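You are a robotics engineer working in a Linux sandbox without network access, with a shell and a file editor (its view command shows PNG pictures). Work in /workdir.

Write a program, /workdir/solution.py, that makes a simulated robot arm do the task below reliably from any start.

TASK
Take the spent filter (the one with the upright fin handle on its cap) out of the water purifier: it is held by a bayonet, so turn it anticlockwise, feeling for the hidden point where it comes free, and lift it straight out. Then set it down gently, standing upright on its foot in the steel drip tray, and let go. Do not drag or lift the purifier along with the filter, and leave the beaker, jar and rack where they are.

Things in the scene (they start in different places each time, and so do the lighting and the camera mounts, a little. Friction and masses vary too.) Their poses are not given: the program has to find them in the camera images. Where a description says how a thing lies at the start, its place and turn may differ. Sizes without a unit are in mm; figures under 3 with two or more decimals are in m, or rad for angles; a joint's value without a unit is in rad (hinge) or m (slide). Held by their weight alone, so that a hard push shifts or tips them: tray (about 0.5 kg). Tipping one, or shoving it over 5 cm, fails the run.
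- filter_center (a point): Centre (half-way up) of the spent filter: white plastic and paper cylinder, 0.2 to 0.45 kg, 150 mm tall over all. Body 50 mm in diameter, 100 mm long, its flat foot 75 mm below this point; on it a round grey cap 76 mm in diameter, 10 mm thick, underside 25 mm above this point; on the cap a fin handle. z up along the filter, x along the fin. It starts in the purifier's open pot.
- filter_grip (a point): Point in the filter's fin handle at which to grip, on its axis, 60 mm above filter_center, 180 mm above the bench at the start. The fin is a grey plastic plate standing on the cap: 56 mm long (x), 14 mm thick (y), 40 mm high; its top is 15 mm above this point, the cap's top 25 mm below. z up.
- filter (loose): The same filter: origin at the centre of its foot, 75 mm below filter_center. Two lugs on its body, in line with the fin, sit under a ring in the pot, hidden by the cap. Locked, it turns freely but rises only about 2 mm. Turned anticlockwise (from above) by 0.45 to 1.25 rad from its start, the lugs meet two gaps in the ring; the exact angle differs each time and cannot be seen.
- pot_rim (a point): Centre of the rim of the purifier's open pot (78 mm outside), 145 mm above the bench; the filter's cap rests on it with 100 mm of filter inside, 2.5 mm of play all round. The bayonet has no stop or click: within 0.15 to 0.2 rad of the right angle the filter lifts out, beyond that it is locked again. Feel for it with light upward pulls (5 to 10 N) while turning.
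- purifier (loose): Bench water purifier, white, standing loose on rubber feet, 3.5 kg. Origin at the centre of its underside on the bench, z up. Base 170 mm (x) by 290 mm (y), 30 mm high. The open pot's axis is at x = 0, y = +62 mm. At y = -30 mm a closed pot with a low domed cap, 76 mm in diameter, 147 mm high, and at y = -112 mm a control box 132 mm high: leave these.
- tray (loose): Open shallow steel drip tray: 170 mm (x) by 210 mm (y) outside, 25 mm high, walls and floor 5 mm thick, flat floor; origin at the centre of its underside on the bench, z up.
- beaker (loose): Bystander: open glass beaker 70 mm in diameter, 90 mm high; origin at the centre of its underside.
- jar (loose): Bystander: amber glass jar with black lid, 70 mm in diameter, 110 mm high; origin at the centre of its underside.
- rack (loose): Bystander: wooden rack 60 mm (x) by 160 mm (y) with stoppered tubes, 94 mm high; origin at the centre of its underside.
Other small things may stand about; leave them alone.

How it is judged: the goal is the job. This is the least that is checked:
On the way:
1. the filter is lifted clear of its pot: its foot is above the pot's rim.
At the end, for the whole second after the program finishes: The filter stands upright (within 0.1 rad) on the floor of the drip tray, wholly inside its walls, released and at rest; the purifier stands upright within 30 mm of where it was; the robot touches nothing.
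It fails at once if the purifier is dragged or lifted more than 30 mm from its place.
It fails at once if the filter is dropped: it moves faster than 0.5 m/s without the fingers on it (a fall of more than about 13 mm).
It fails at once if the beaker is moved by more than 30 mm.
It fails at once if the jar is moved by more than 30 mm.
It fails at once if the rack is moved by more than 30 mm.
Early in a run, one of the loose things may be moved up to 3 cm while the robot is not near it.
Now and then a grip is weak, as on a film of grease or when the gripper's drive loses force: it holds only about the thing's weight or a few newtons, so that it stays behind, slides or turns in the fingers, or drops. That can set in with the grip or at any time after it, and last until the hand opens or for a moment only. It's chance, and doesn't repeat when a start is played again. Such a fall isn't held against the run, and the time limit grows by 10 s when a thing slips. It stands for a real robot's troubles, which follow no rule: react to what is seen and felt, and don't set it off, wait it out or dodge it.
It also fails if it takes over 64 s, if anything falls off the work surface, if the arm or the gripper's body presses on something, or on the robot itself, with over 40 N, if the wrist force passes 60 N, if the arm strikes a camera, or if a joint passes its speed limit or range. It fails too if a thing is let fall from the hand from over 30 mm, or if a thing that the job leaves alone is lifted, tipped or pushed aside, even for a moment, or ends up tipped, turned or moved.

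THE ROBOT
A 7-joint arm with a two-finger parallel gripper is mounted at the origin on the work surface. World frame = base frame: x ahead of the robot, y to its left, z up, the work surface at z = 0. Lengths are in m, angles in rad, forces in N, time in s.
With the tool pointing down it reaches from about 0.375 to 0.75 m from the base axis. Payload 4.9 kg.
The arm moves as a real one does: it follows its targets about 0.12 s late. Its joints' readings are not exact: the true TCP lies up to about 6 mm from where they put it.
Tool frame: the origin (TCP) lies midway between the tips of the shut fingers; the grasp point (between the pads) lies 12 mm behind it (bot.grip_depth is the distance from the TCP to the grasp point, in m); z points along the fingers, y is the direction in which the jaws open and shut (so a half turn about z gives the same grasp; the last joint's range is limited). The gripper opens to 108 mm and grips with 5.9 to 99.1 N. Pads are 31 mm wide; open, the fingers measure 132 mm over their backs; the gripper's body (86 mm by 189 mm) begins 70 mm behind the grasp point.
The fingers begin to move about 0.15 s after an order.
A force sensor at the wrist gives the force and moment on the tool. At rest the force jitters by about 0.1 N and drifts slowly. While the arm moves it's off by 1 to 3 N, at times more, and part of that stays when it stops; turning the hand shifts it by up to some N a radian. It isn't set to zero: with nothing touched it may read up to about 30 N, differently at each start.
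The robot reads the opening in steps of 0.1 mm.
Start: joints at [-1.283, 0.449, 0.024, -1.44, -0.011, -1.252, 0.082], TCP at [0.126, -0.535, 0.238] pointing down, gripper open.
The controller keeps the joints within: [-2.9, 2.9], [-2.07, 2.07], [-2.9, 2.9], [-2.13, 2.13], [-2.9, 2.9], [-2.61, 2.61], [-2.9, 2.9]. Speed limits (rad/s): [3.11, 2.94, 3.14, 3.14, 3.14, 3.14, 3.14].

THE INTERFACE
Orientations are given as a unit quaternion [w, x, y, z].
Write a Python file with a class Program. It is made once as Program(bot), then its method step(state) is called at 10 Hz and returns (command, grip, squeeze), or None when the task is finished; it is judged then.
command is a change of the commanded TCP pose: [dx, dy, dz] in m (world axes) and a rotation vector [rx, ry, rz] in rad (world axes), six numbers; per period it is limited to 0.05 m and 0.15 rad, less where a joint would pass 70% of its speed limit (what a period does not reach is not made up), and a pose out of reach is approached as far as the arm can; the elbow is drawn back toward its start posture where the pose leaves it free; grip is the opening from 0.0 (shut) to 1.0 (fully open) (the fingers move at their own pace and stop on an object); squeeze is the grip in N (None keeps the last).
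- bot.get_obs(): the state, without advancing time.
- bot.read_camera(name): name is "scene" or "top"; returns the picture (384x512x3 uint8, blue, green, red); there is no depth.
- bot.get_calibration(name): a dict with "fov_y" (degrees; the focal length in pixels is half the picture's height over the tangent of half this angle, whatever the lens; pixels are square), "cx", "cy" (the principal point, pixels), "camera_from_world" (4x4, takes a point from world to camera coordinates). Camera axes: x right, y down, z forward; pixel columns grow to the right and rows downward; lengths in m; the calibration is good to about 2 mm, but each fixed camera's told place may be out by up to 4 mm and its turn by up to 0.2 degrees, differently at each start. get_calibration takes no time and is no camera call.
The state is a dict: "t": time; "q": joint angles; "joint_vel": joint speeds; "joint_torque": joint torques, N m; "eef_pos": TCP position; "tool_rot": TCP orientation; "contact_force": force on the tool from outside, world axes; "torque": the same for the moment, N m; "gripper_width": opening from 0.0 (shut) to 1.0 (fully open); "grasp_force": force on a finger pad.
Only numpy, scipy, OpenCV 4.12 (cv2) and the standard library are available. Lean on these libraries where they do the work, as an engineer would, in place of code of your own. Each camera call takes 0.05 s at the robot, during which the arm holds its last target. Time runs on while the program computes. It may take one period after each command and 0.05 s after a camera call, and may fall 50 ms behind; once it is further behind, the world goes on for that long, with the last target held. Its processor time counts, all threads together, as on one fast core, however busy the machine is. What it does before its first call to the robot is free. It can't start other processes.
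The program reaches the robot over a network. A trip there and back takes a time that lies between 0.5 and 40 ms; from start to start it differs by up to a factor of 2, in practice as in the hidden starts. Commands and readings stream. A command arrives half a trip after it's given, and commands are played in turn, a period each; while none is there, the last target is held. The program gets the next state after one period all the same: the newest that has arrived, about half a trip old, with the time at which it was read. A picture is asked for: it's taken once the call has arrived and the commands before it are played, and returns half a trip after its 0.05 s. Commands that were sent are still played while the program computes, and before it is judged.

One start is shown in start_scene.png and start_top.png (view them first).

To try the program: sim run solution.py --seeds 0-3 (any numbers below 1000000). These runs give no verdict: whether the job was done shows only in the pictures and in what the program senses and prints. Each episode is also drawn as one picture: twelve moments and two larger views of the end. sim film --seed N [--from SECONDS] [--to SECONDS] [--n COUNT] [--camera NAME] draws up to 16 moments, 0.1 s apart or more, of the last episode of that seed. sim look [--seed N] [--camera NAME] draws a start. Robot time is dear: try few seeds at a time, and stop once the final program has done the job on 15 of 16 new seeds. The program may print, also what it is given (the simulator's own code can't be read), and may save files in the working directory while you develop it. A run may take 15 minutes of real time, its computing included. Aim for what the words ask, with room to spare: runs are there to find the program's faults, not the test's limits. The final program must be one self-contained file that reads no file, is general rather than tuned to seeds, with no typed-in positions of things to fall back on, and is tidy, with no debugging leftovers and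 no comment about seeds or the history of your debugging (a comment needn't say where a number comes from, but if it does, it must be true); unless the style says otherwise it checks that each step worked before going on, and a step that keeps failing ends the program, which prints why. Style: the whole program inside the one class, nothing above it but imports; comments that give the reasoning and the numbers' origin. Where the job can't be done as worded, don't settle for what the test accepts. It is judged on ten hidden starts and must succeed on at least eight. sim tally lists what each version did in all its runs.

View /workdir/start_scene.png

View /workdir/start_top.png

```bash
cd /workdir; ls -la; sim --help; sim run --help; sim look --help; sim film --help; nproc; python3 -c "import cv2,scipy;print(cv2.__version__,scipy.__version__)"
```

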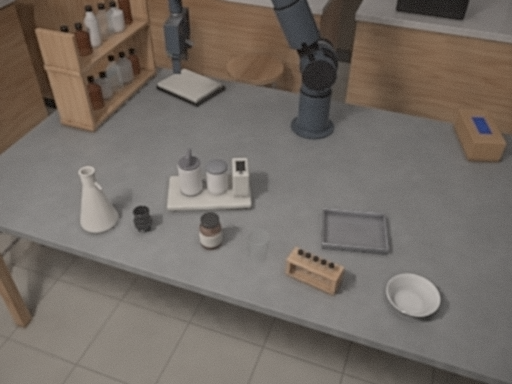

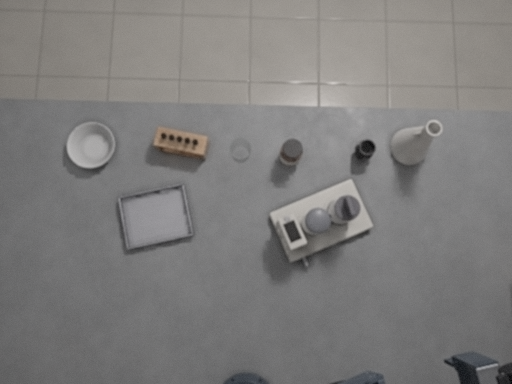

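```text
total 496
drwxr-xr-x  3 agent agent   4096 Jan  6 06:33 .
drwxr-xr-x 23 root  root    4096 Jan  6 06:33 ..
drwxr-xr-x  2 agent agent   4096 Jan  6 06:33 pics
-rw-r--r--  1 agent agent 262217 Jan  1  1970 start_scene.png
-rw-r--r--  1 agent agent 229080 Jan  1  1970 start_top.png
usage: sim [-h] {run,look,film,tally} ...

positional arguments:
  {run,look,film,tally}

options:
  -h, --help            show this help message and exit
usage: sim run [-h] [--seeds SEEDS] [--film] program

positional arguments:
  program

options:
  -h, --help     show this help message and exit
  --seeds SEEDS
  --film
usage: sim look [-h] [--seed SEED] [--camera CAMERA]

options:
  -h, --help       show this help message and exit
  --seed SEED
  --camera CAMERA
usage: sim film [-h] [--seed SEED] [--from START] [--to STOP] [--n N]
                [--camera CAMERA]

options:
  -h, --help       show this help message and exit
  --seed SEED
  --from START
  --to STOP
  --n N
  --camera CAMERA
4
4.12.0 1.16.1
```

```bash
cd /workdir; mkdir -p data; cat > grab.py <<'E'
import numpy as np, pickle, time, os
class Program:
    def __init__(s,bot):
        s.bot=bot
        d={}
        for n in ("scene","top"):
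            d[n]=[bot.read_camera(n) for _ in range(3)]; d[n+"_cal"]=bot.get_calibration(n)
        d['obs']=bot.get_obs()
        k=len(os.listdir('data'))
        pickle.dump(d,open(f'data/{k}.pkl','wb'))
        print(k,d['obs'],d['top_cal'],d['scene_cal'],bot.grip_depth, [a for a in dir(bot) if a[0]!='_'])
    def step(s,st): return None
E
time sim run grab.py --seeds 0-1; sim look --seed 2; ls pics data
```

```text
seed 0: ran (1.65 s)
  peaks (forces smoothed over 0.04 s; joint_speed as a share of its limit): {'wrist_N': 0.02, 'joint_speed': 0.0}
  printed:
    1 {'t': 0.35, 'q': array([-1.28280216,  0.44993833,  0.02434863, -1.44054282, -0.01109582,
           -1.25230874,  0.08159359]), 'joint_vel': array([-2.96991710e-05,  7.13781758e-04, -6.15151478e-04, -5.04332400e-04,
           -3.09506383e-04,  7.04131035e-04, -2.68041109e-04]), 'joint_torque': array([-1.14927860e-02, -3.98580744e+01, -2.03423090e+00,  1.49130822e+01,
           -8.75857664e-01, -1.21457921e-02, -9.53867347e-02]), 'eef_pos': array([ 0.12631747, -0.53508142,  0.2379857 ]), 'tool_rot': array([-3.17347433e-04,  7.84136967e-01, -6.20587572e-01, -4.26980826e-04]), 'contact_force': array([  3.31316185,   6.28807398, -10.26585431]), 'torque': array([ 0.21907782, -0.01029162,  0.05665835]), 'grasp_force': 0.0, 'gripper_width': 1.0004557291666667} {'fov_y': 45.22232956769847, 'cx': 257.3637885035764, 'cy': 189.75995383395525, 'camera_from_world': array([[-5.87847327e-03, -9.99981918e-01,  1.26771497e-03,
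            -1.44712714e-02],
           [-9.84086039e-01,  5.55987071e-03, -1.77605617e-01,
             6.64020682e-01],
           [ 1.77595357e-01, -2.29159047e-03, -9.84100929e-01,
             1.37241776e+00],
           [ 0.00000000e+00,  0.00000000e+00,  0.00000000e+00,
             1.00000000e+00]])} {'fov_y': 41.70121671118693, 'cx': 255.9767577191949, 'cy': 193.77062523920617, 'camera_from_world': array([[-0.34425943,  0.93885511,  0.00604391,  0.21963437],
           [ 0.63249657,  0.23667167, -0.73751923, -0.31607262],
           [-0.69385412, -0.2500752 , -0.67529909,  2.13738018],
           [ 0.        ,  0.        ,  0.        ,  1.        ]])} 0.0115 ['PlanningError', 'get_calibration', 'get_obs', 'grip_depth', 'read_camera']
seed 1: ran (1.65 s)
  peaks (forces smoothed over 0.04 s; joint_speed as a share of its limit): {'wrist_N': 0.02, 'joint_speed': 0.0}
  printed:
    0 {'t': 0.35, 'q': array([-1.28281275,  0.44993687,  0.02432874, -1.4405479 , -0.01105213,
           -1.25233559,  0.08159469]), 'joint_vel': array([ 0.00045619, -0.00087506, -0.00036475, -0.00069638, -0.00038997,
            0.00070045,  0.00119624]), 'joint_torque': array([-2.16976642e-02, -3.98855328e+01, -2.09577947e+00,  1.48057879e+01,
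           -8.50254520e-01,  6.14974775e-03, -2.63855178e-02]), 'eef_pos': array([ 0.12631149, -0.53506731,  0.23798365]), 'tool_rot': array([-3.39520741e-04,  7.84123539e-01, -6.20604524e-01, -4.30638643e-04]), 'contact_force': array([ 0.87270902, -5.83695646, -2.52678509]), 'torque': array([ 0.01420536, -0.0158163 ,  0.02987068]), 'grasp_force': 0.0, 'gripper_width': 1.0004557291666667} {'fov_y': 45.22232956769847, 'cx': 257.3637885035764, 'cy': 189.75995383395525, 'camera_from_world': array([[-2.02617169e-02, -9.99791004e-01, -2.72240747e-03,
             6.52090126e-03],
           [-9.82859878e-01,  2.04174954e-02, -1.83220046e-01,
             6.60413190e-01],
           [ 1.83237339e-01, -1.03660763e-03, -9.83068158e-01,
             1.39444124e+00],
           [ 0.00000000e+00,  0.00000000e+00,  0.00000000e+00,
             1.00000000e+00]])} {'fov_y': 41.70121671118693, 'cx': 255.9767577191949, 'cy': 193.77062523920617, 'camera_from_world': array([[-0.32217251,  0.94666577,  0.0053658 ,  0.20236547],
           [ 0.63019946,  0.21869435, -0.7449976 , -0.3179145 ],
           [-0.7064372 , -0.23663622, -0.66704556,  2.11674388],
           [ 0.        ,  0.        ,  0.        ,  1.        ]])} 0.0115 ['PlanningError', 'get_calibration', 'get_obs', 'grip_depth', 'read_camera']
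2 run
picture: /workdir/pics/look_1.png
data:
0.pkl
1.pkl

pics:
look_1.png

real	0m3.654s
user	0m0.020s
sys	0m0.012s
```

```bash
cd /workdir; rm data/*; cat > grab.py <<'E'
import numpy as np, pickle
class Program:
    def __init__(s,bot):
        d={}
        for n in ("scene","top"):
            d[n]=[bot.read_camera(n) for _ in range(3)]; d[n+"_cal"]=bot.get_calibration(n)
        k="%05d"%(int(abs(d['top_cal']['camera_from_world'][2,3])*1e7)%100000)
        pickle.dump(d,open(f'data/{k}.pkl','wb'))
        print(k)
    def step(s,st): return None
E
sim run grab.py --seeds 0-15 | grep -v -e peaks -e printed | paste - - | tee map.txt
python3 - <<'E'
import pickle,cv2,numpy as np,re,os
for l in open('map.txt'):
    m=re.match(r'seed (\d+):.*\s(\d{5})',l)
    if m: os.rename(f'data/{m[2]}.pkl',f'data/s{m[1]}.pkl')
D=[pickle.load(open(f'data/s{i}.pkl','rb')) for i in range(16)]
for n in('top','scene'):
    cv2.imwrite(f'{n}_all.png',np.vstack([np.hstack([D[r*4+c][n][0] for c in range(4)]) for r in range(4)]))
print(np.std(D[0]['top'][0].astype(float)-D[0]['top'][1]))
E
```

View /workdir/top_all.png

View /workdir/scene_all.png

```text
seed 0: ran (1.65 s)	    24177
seed 1: ran (1.65 s)	    44412
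seed 2: ran (1.65 s)	    96799
seed 3: ran (1.64 s)	    24502
seed 4: ran (1.65 s)	    37467
seed 5: ran (1.67 s)	    95027
seed 6: ran (1.67 s)	    22347
seed 7: ran (1.65 s)	    41922
seed 8: ran (1.66 s)	    72071
seed 9: ran (1.66 s)	    51563
seed 10: ran (1.65 s)	    18051
seed 11: ran (1.64 s)	    61300
seed 12: ran (1.67 s)	    08810
seed 13: ran (1.67 s)	    78034
seed 14: ran (1.64 s)	    73454
seed 15: ran (1.64 s)	    48171
16 run	
2.298998143171834
```

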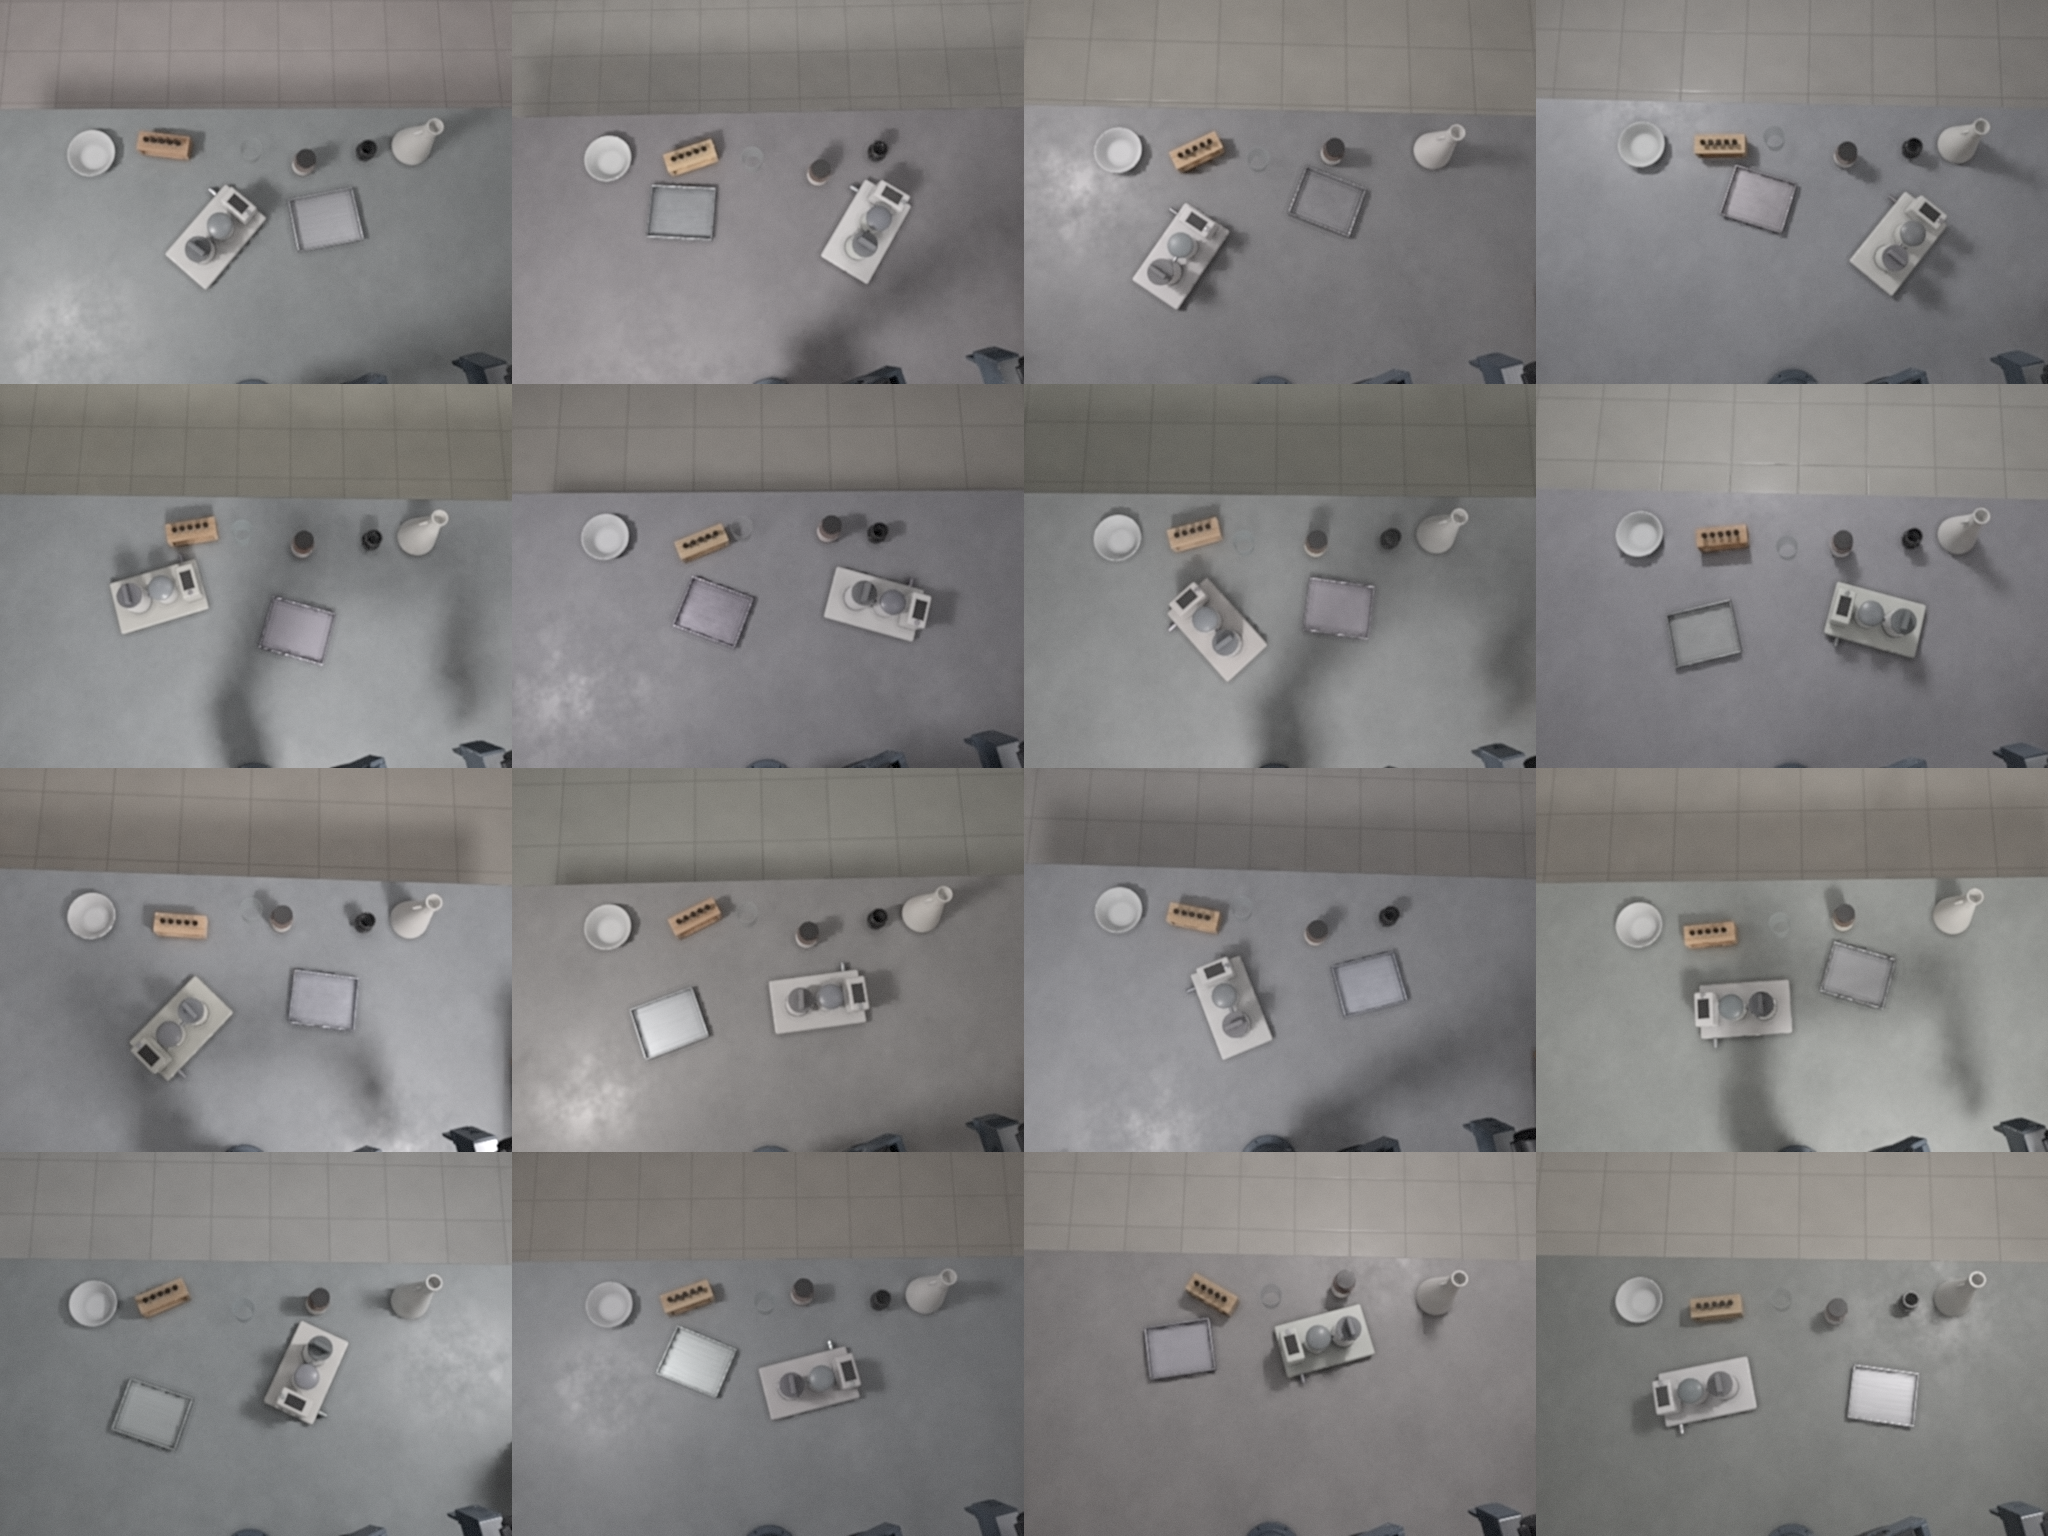

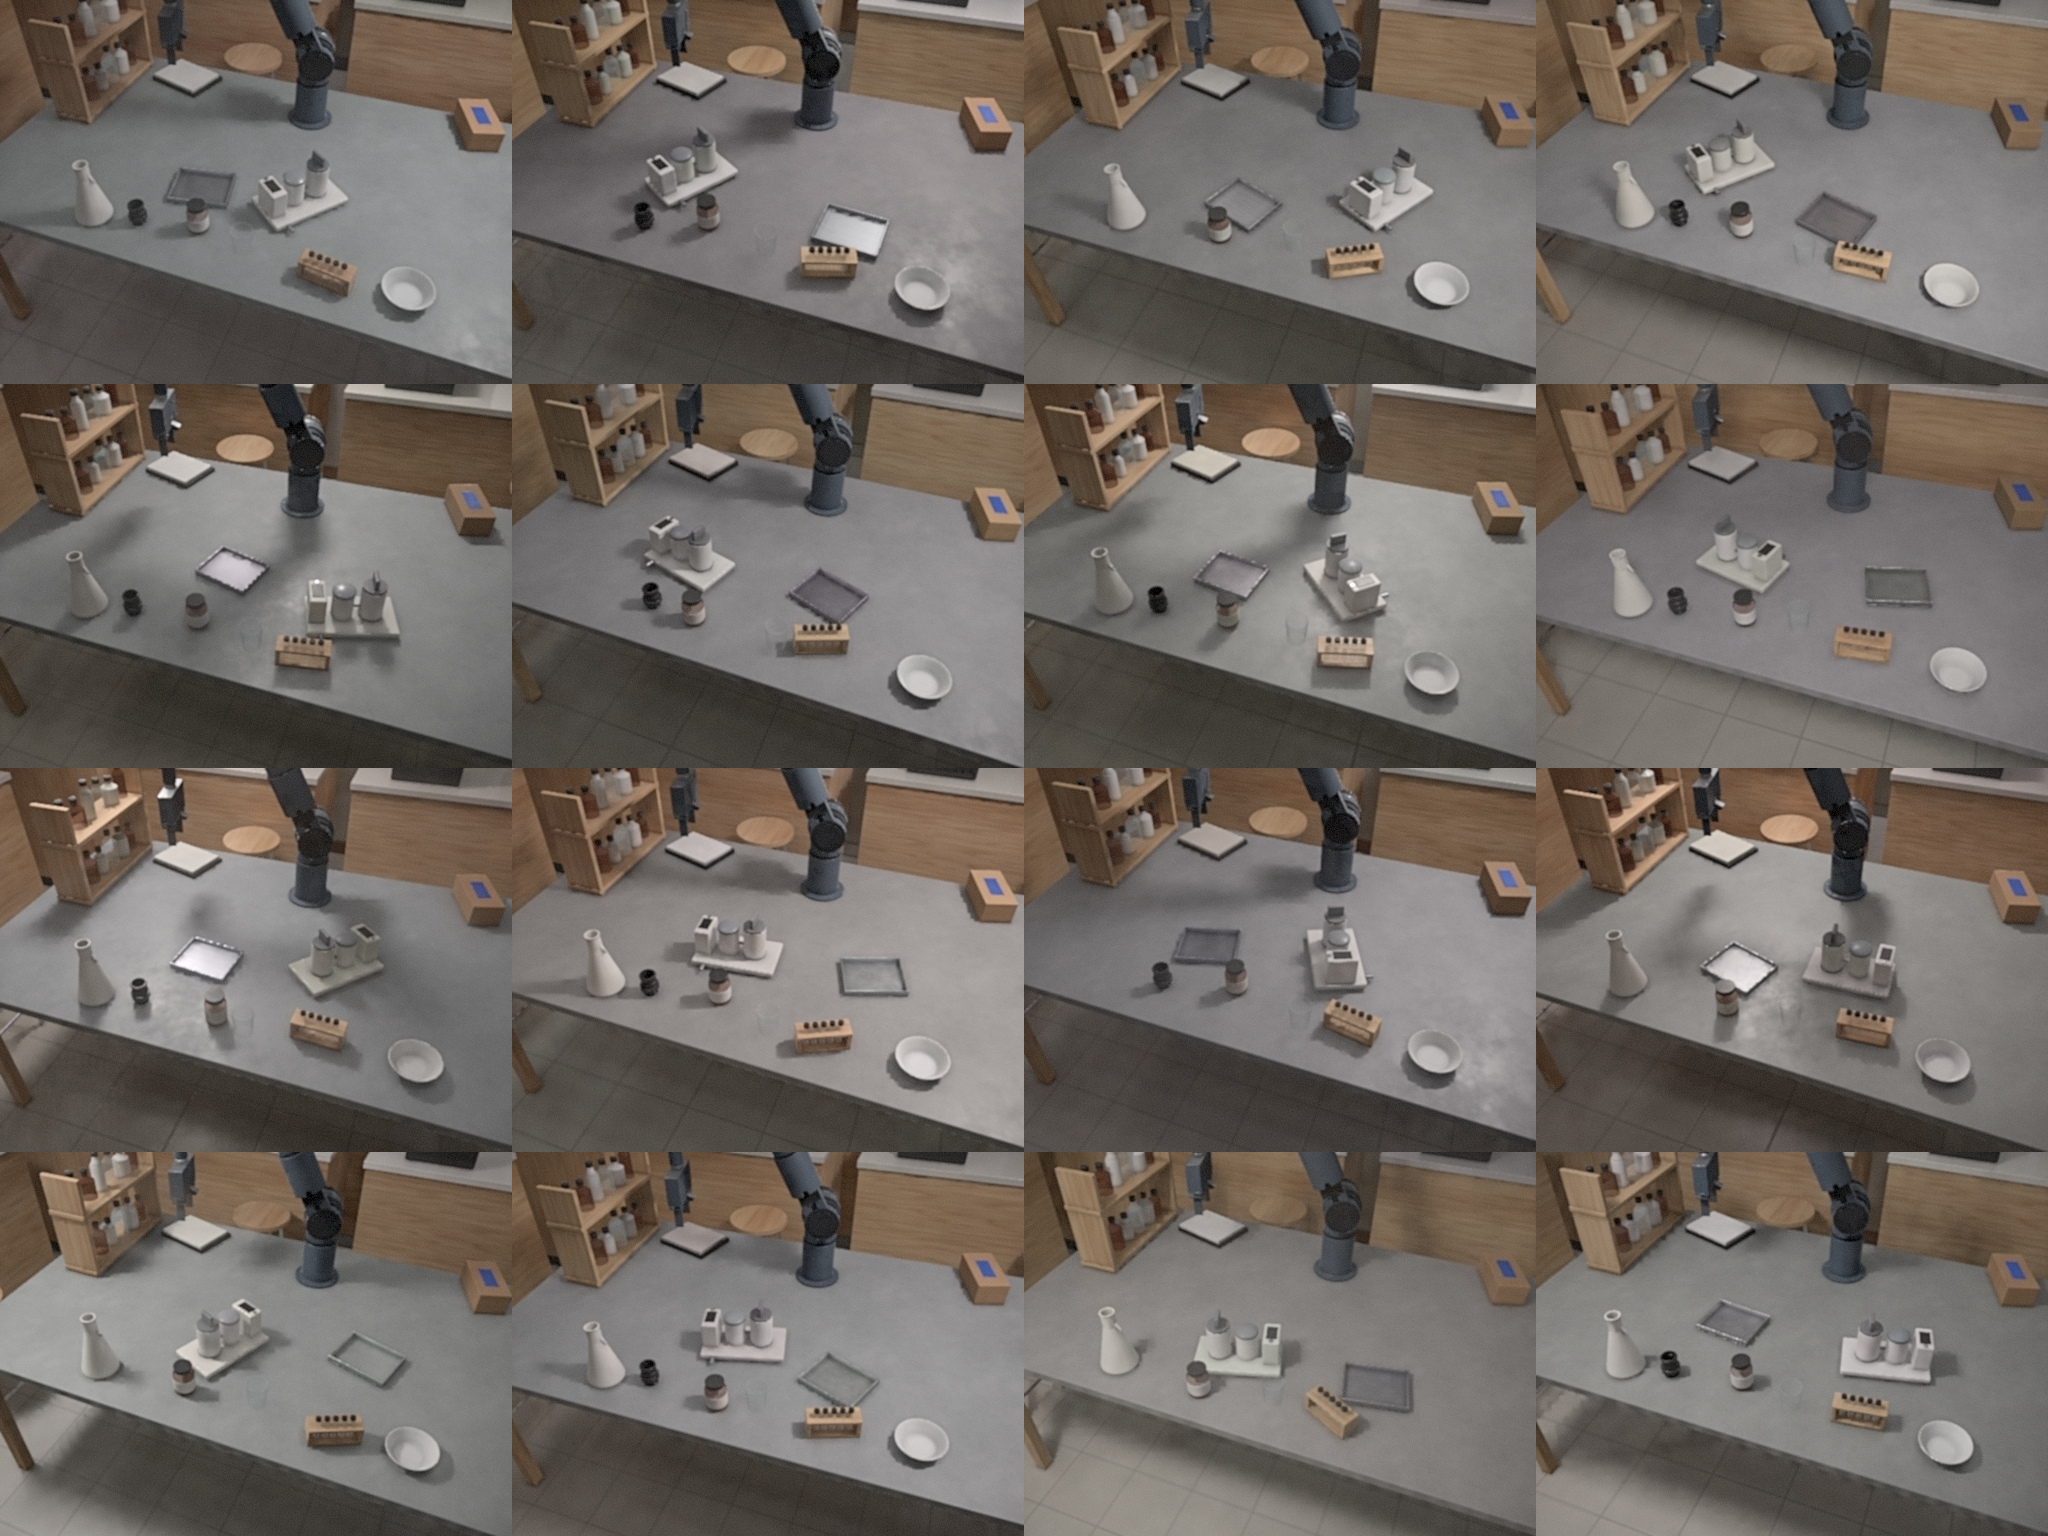

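```bash
cd /workdir; cat > common.py <<'E'
import pickle,cv2,numpy as np
def load(i): return pickle.load(open(f'data/s{i}.pkl','rb'))
def proj(c,P):
    P=np.asarray(P,float);T=c['camera_from_world'];X=P@T[:3,:3].T+T[:3,3];f=192/np.tan(np.radians(c['fov_y'])/2)
    return X[...,:2]/X[...,2:]*f+[c['cx'],c['cy']]
def back(c,uv,z):
    T=np.linalg.inv(c['camera_from_world']);f=192/np.tan(np.radians(c['fov_y'])/2)
    d=T[:3,:3]@[(uv[0]-c['cx'])/f,(uv[1]-c['cy'])/f,1];return T[:3,3]+d*(z-T[2,3])/d[2]
E
python3 - <<'E'
from common import *
pts=[(200,250),(864,244),(1161,272),(1895,259),(130,594),(865,594),(1225,642),(1903,622),(192,1010),(799,1000),(1237,1023),(1761,1005),(320,1348),(792,1385),(1349,1329),(1720,1384)]
A=[];B=[]
for i,(u,v) in enumerate(pts):
    d=load(i);P=back(d['top_cal'],(u%512,v%384),.155);print(i,P.round(3))
    for n,L in(('top',A),('scene',B)):
        im=np.mean(d[n],0).astype(np.float32);uv=proj(d[n+'_cal'],P-[0,0,.04])
        c=cv2.getRectSubPix(im,(100,100),tuple(uv));L.append(np.clip(cv2.resize(c,None,fx=5,fy=5,interpolation=cv2.INTER_CUBIC)*1.3,0,255))
for n,L in(('top',A),('scene',B)):cv2.imwrite(f'{n}_z.png',np.vstack([np.hstack(L[r*4:r*4+4]) for r in range(4)]))
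print(np.linalg.inv(d['top_cal']['camera_from_world'])[:3,3],np.linalg.inv(d['scene_cal']['camera_from_world'])[:3,3])
E
```

View /workdir/top_z.png

View /workdir/scene_z.png

```text
0 [0.474 0.145 0.155]
1 [ 0.478 -0.277  0.155]
2 [0.404 0.322 0.155]
3 [ 0.434 -0.288  0.155]
4 [0.585 0.377 0.155]
5 [ 0.574 -0.292  0.155]
6 [0.454 0.14  0.155]
7 [ 0.513 -0.31   0.155]
8 [0.487 0.158 0.155]
9 [ 0.527 -0.095  0.155]
10 [0.433 0.104 0.155]
11 [0.505 0.098 0.155]
12 [ 0.626 -0.197  0.155]
13 [ 0.519 -0.069  0.155]
14 [ 0.669 -0.213  0.155]
15 [0.504 0.218 0.155]
[ 3.99883631e-01 -3.51616093e-04  1.49498063e+00] [1.76118158 0.37807738 1.1826241 ]
[ WARN:0@0.270] global loadsave.cpp:1063 imwrite_ Unsupported depth image for selected encoder is fallbacked to CV_8U.
```

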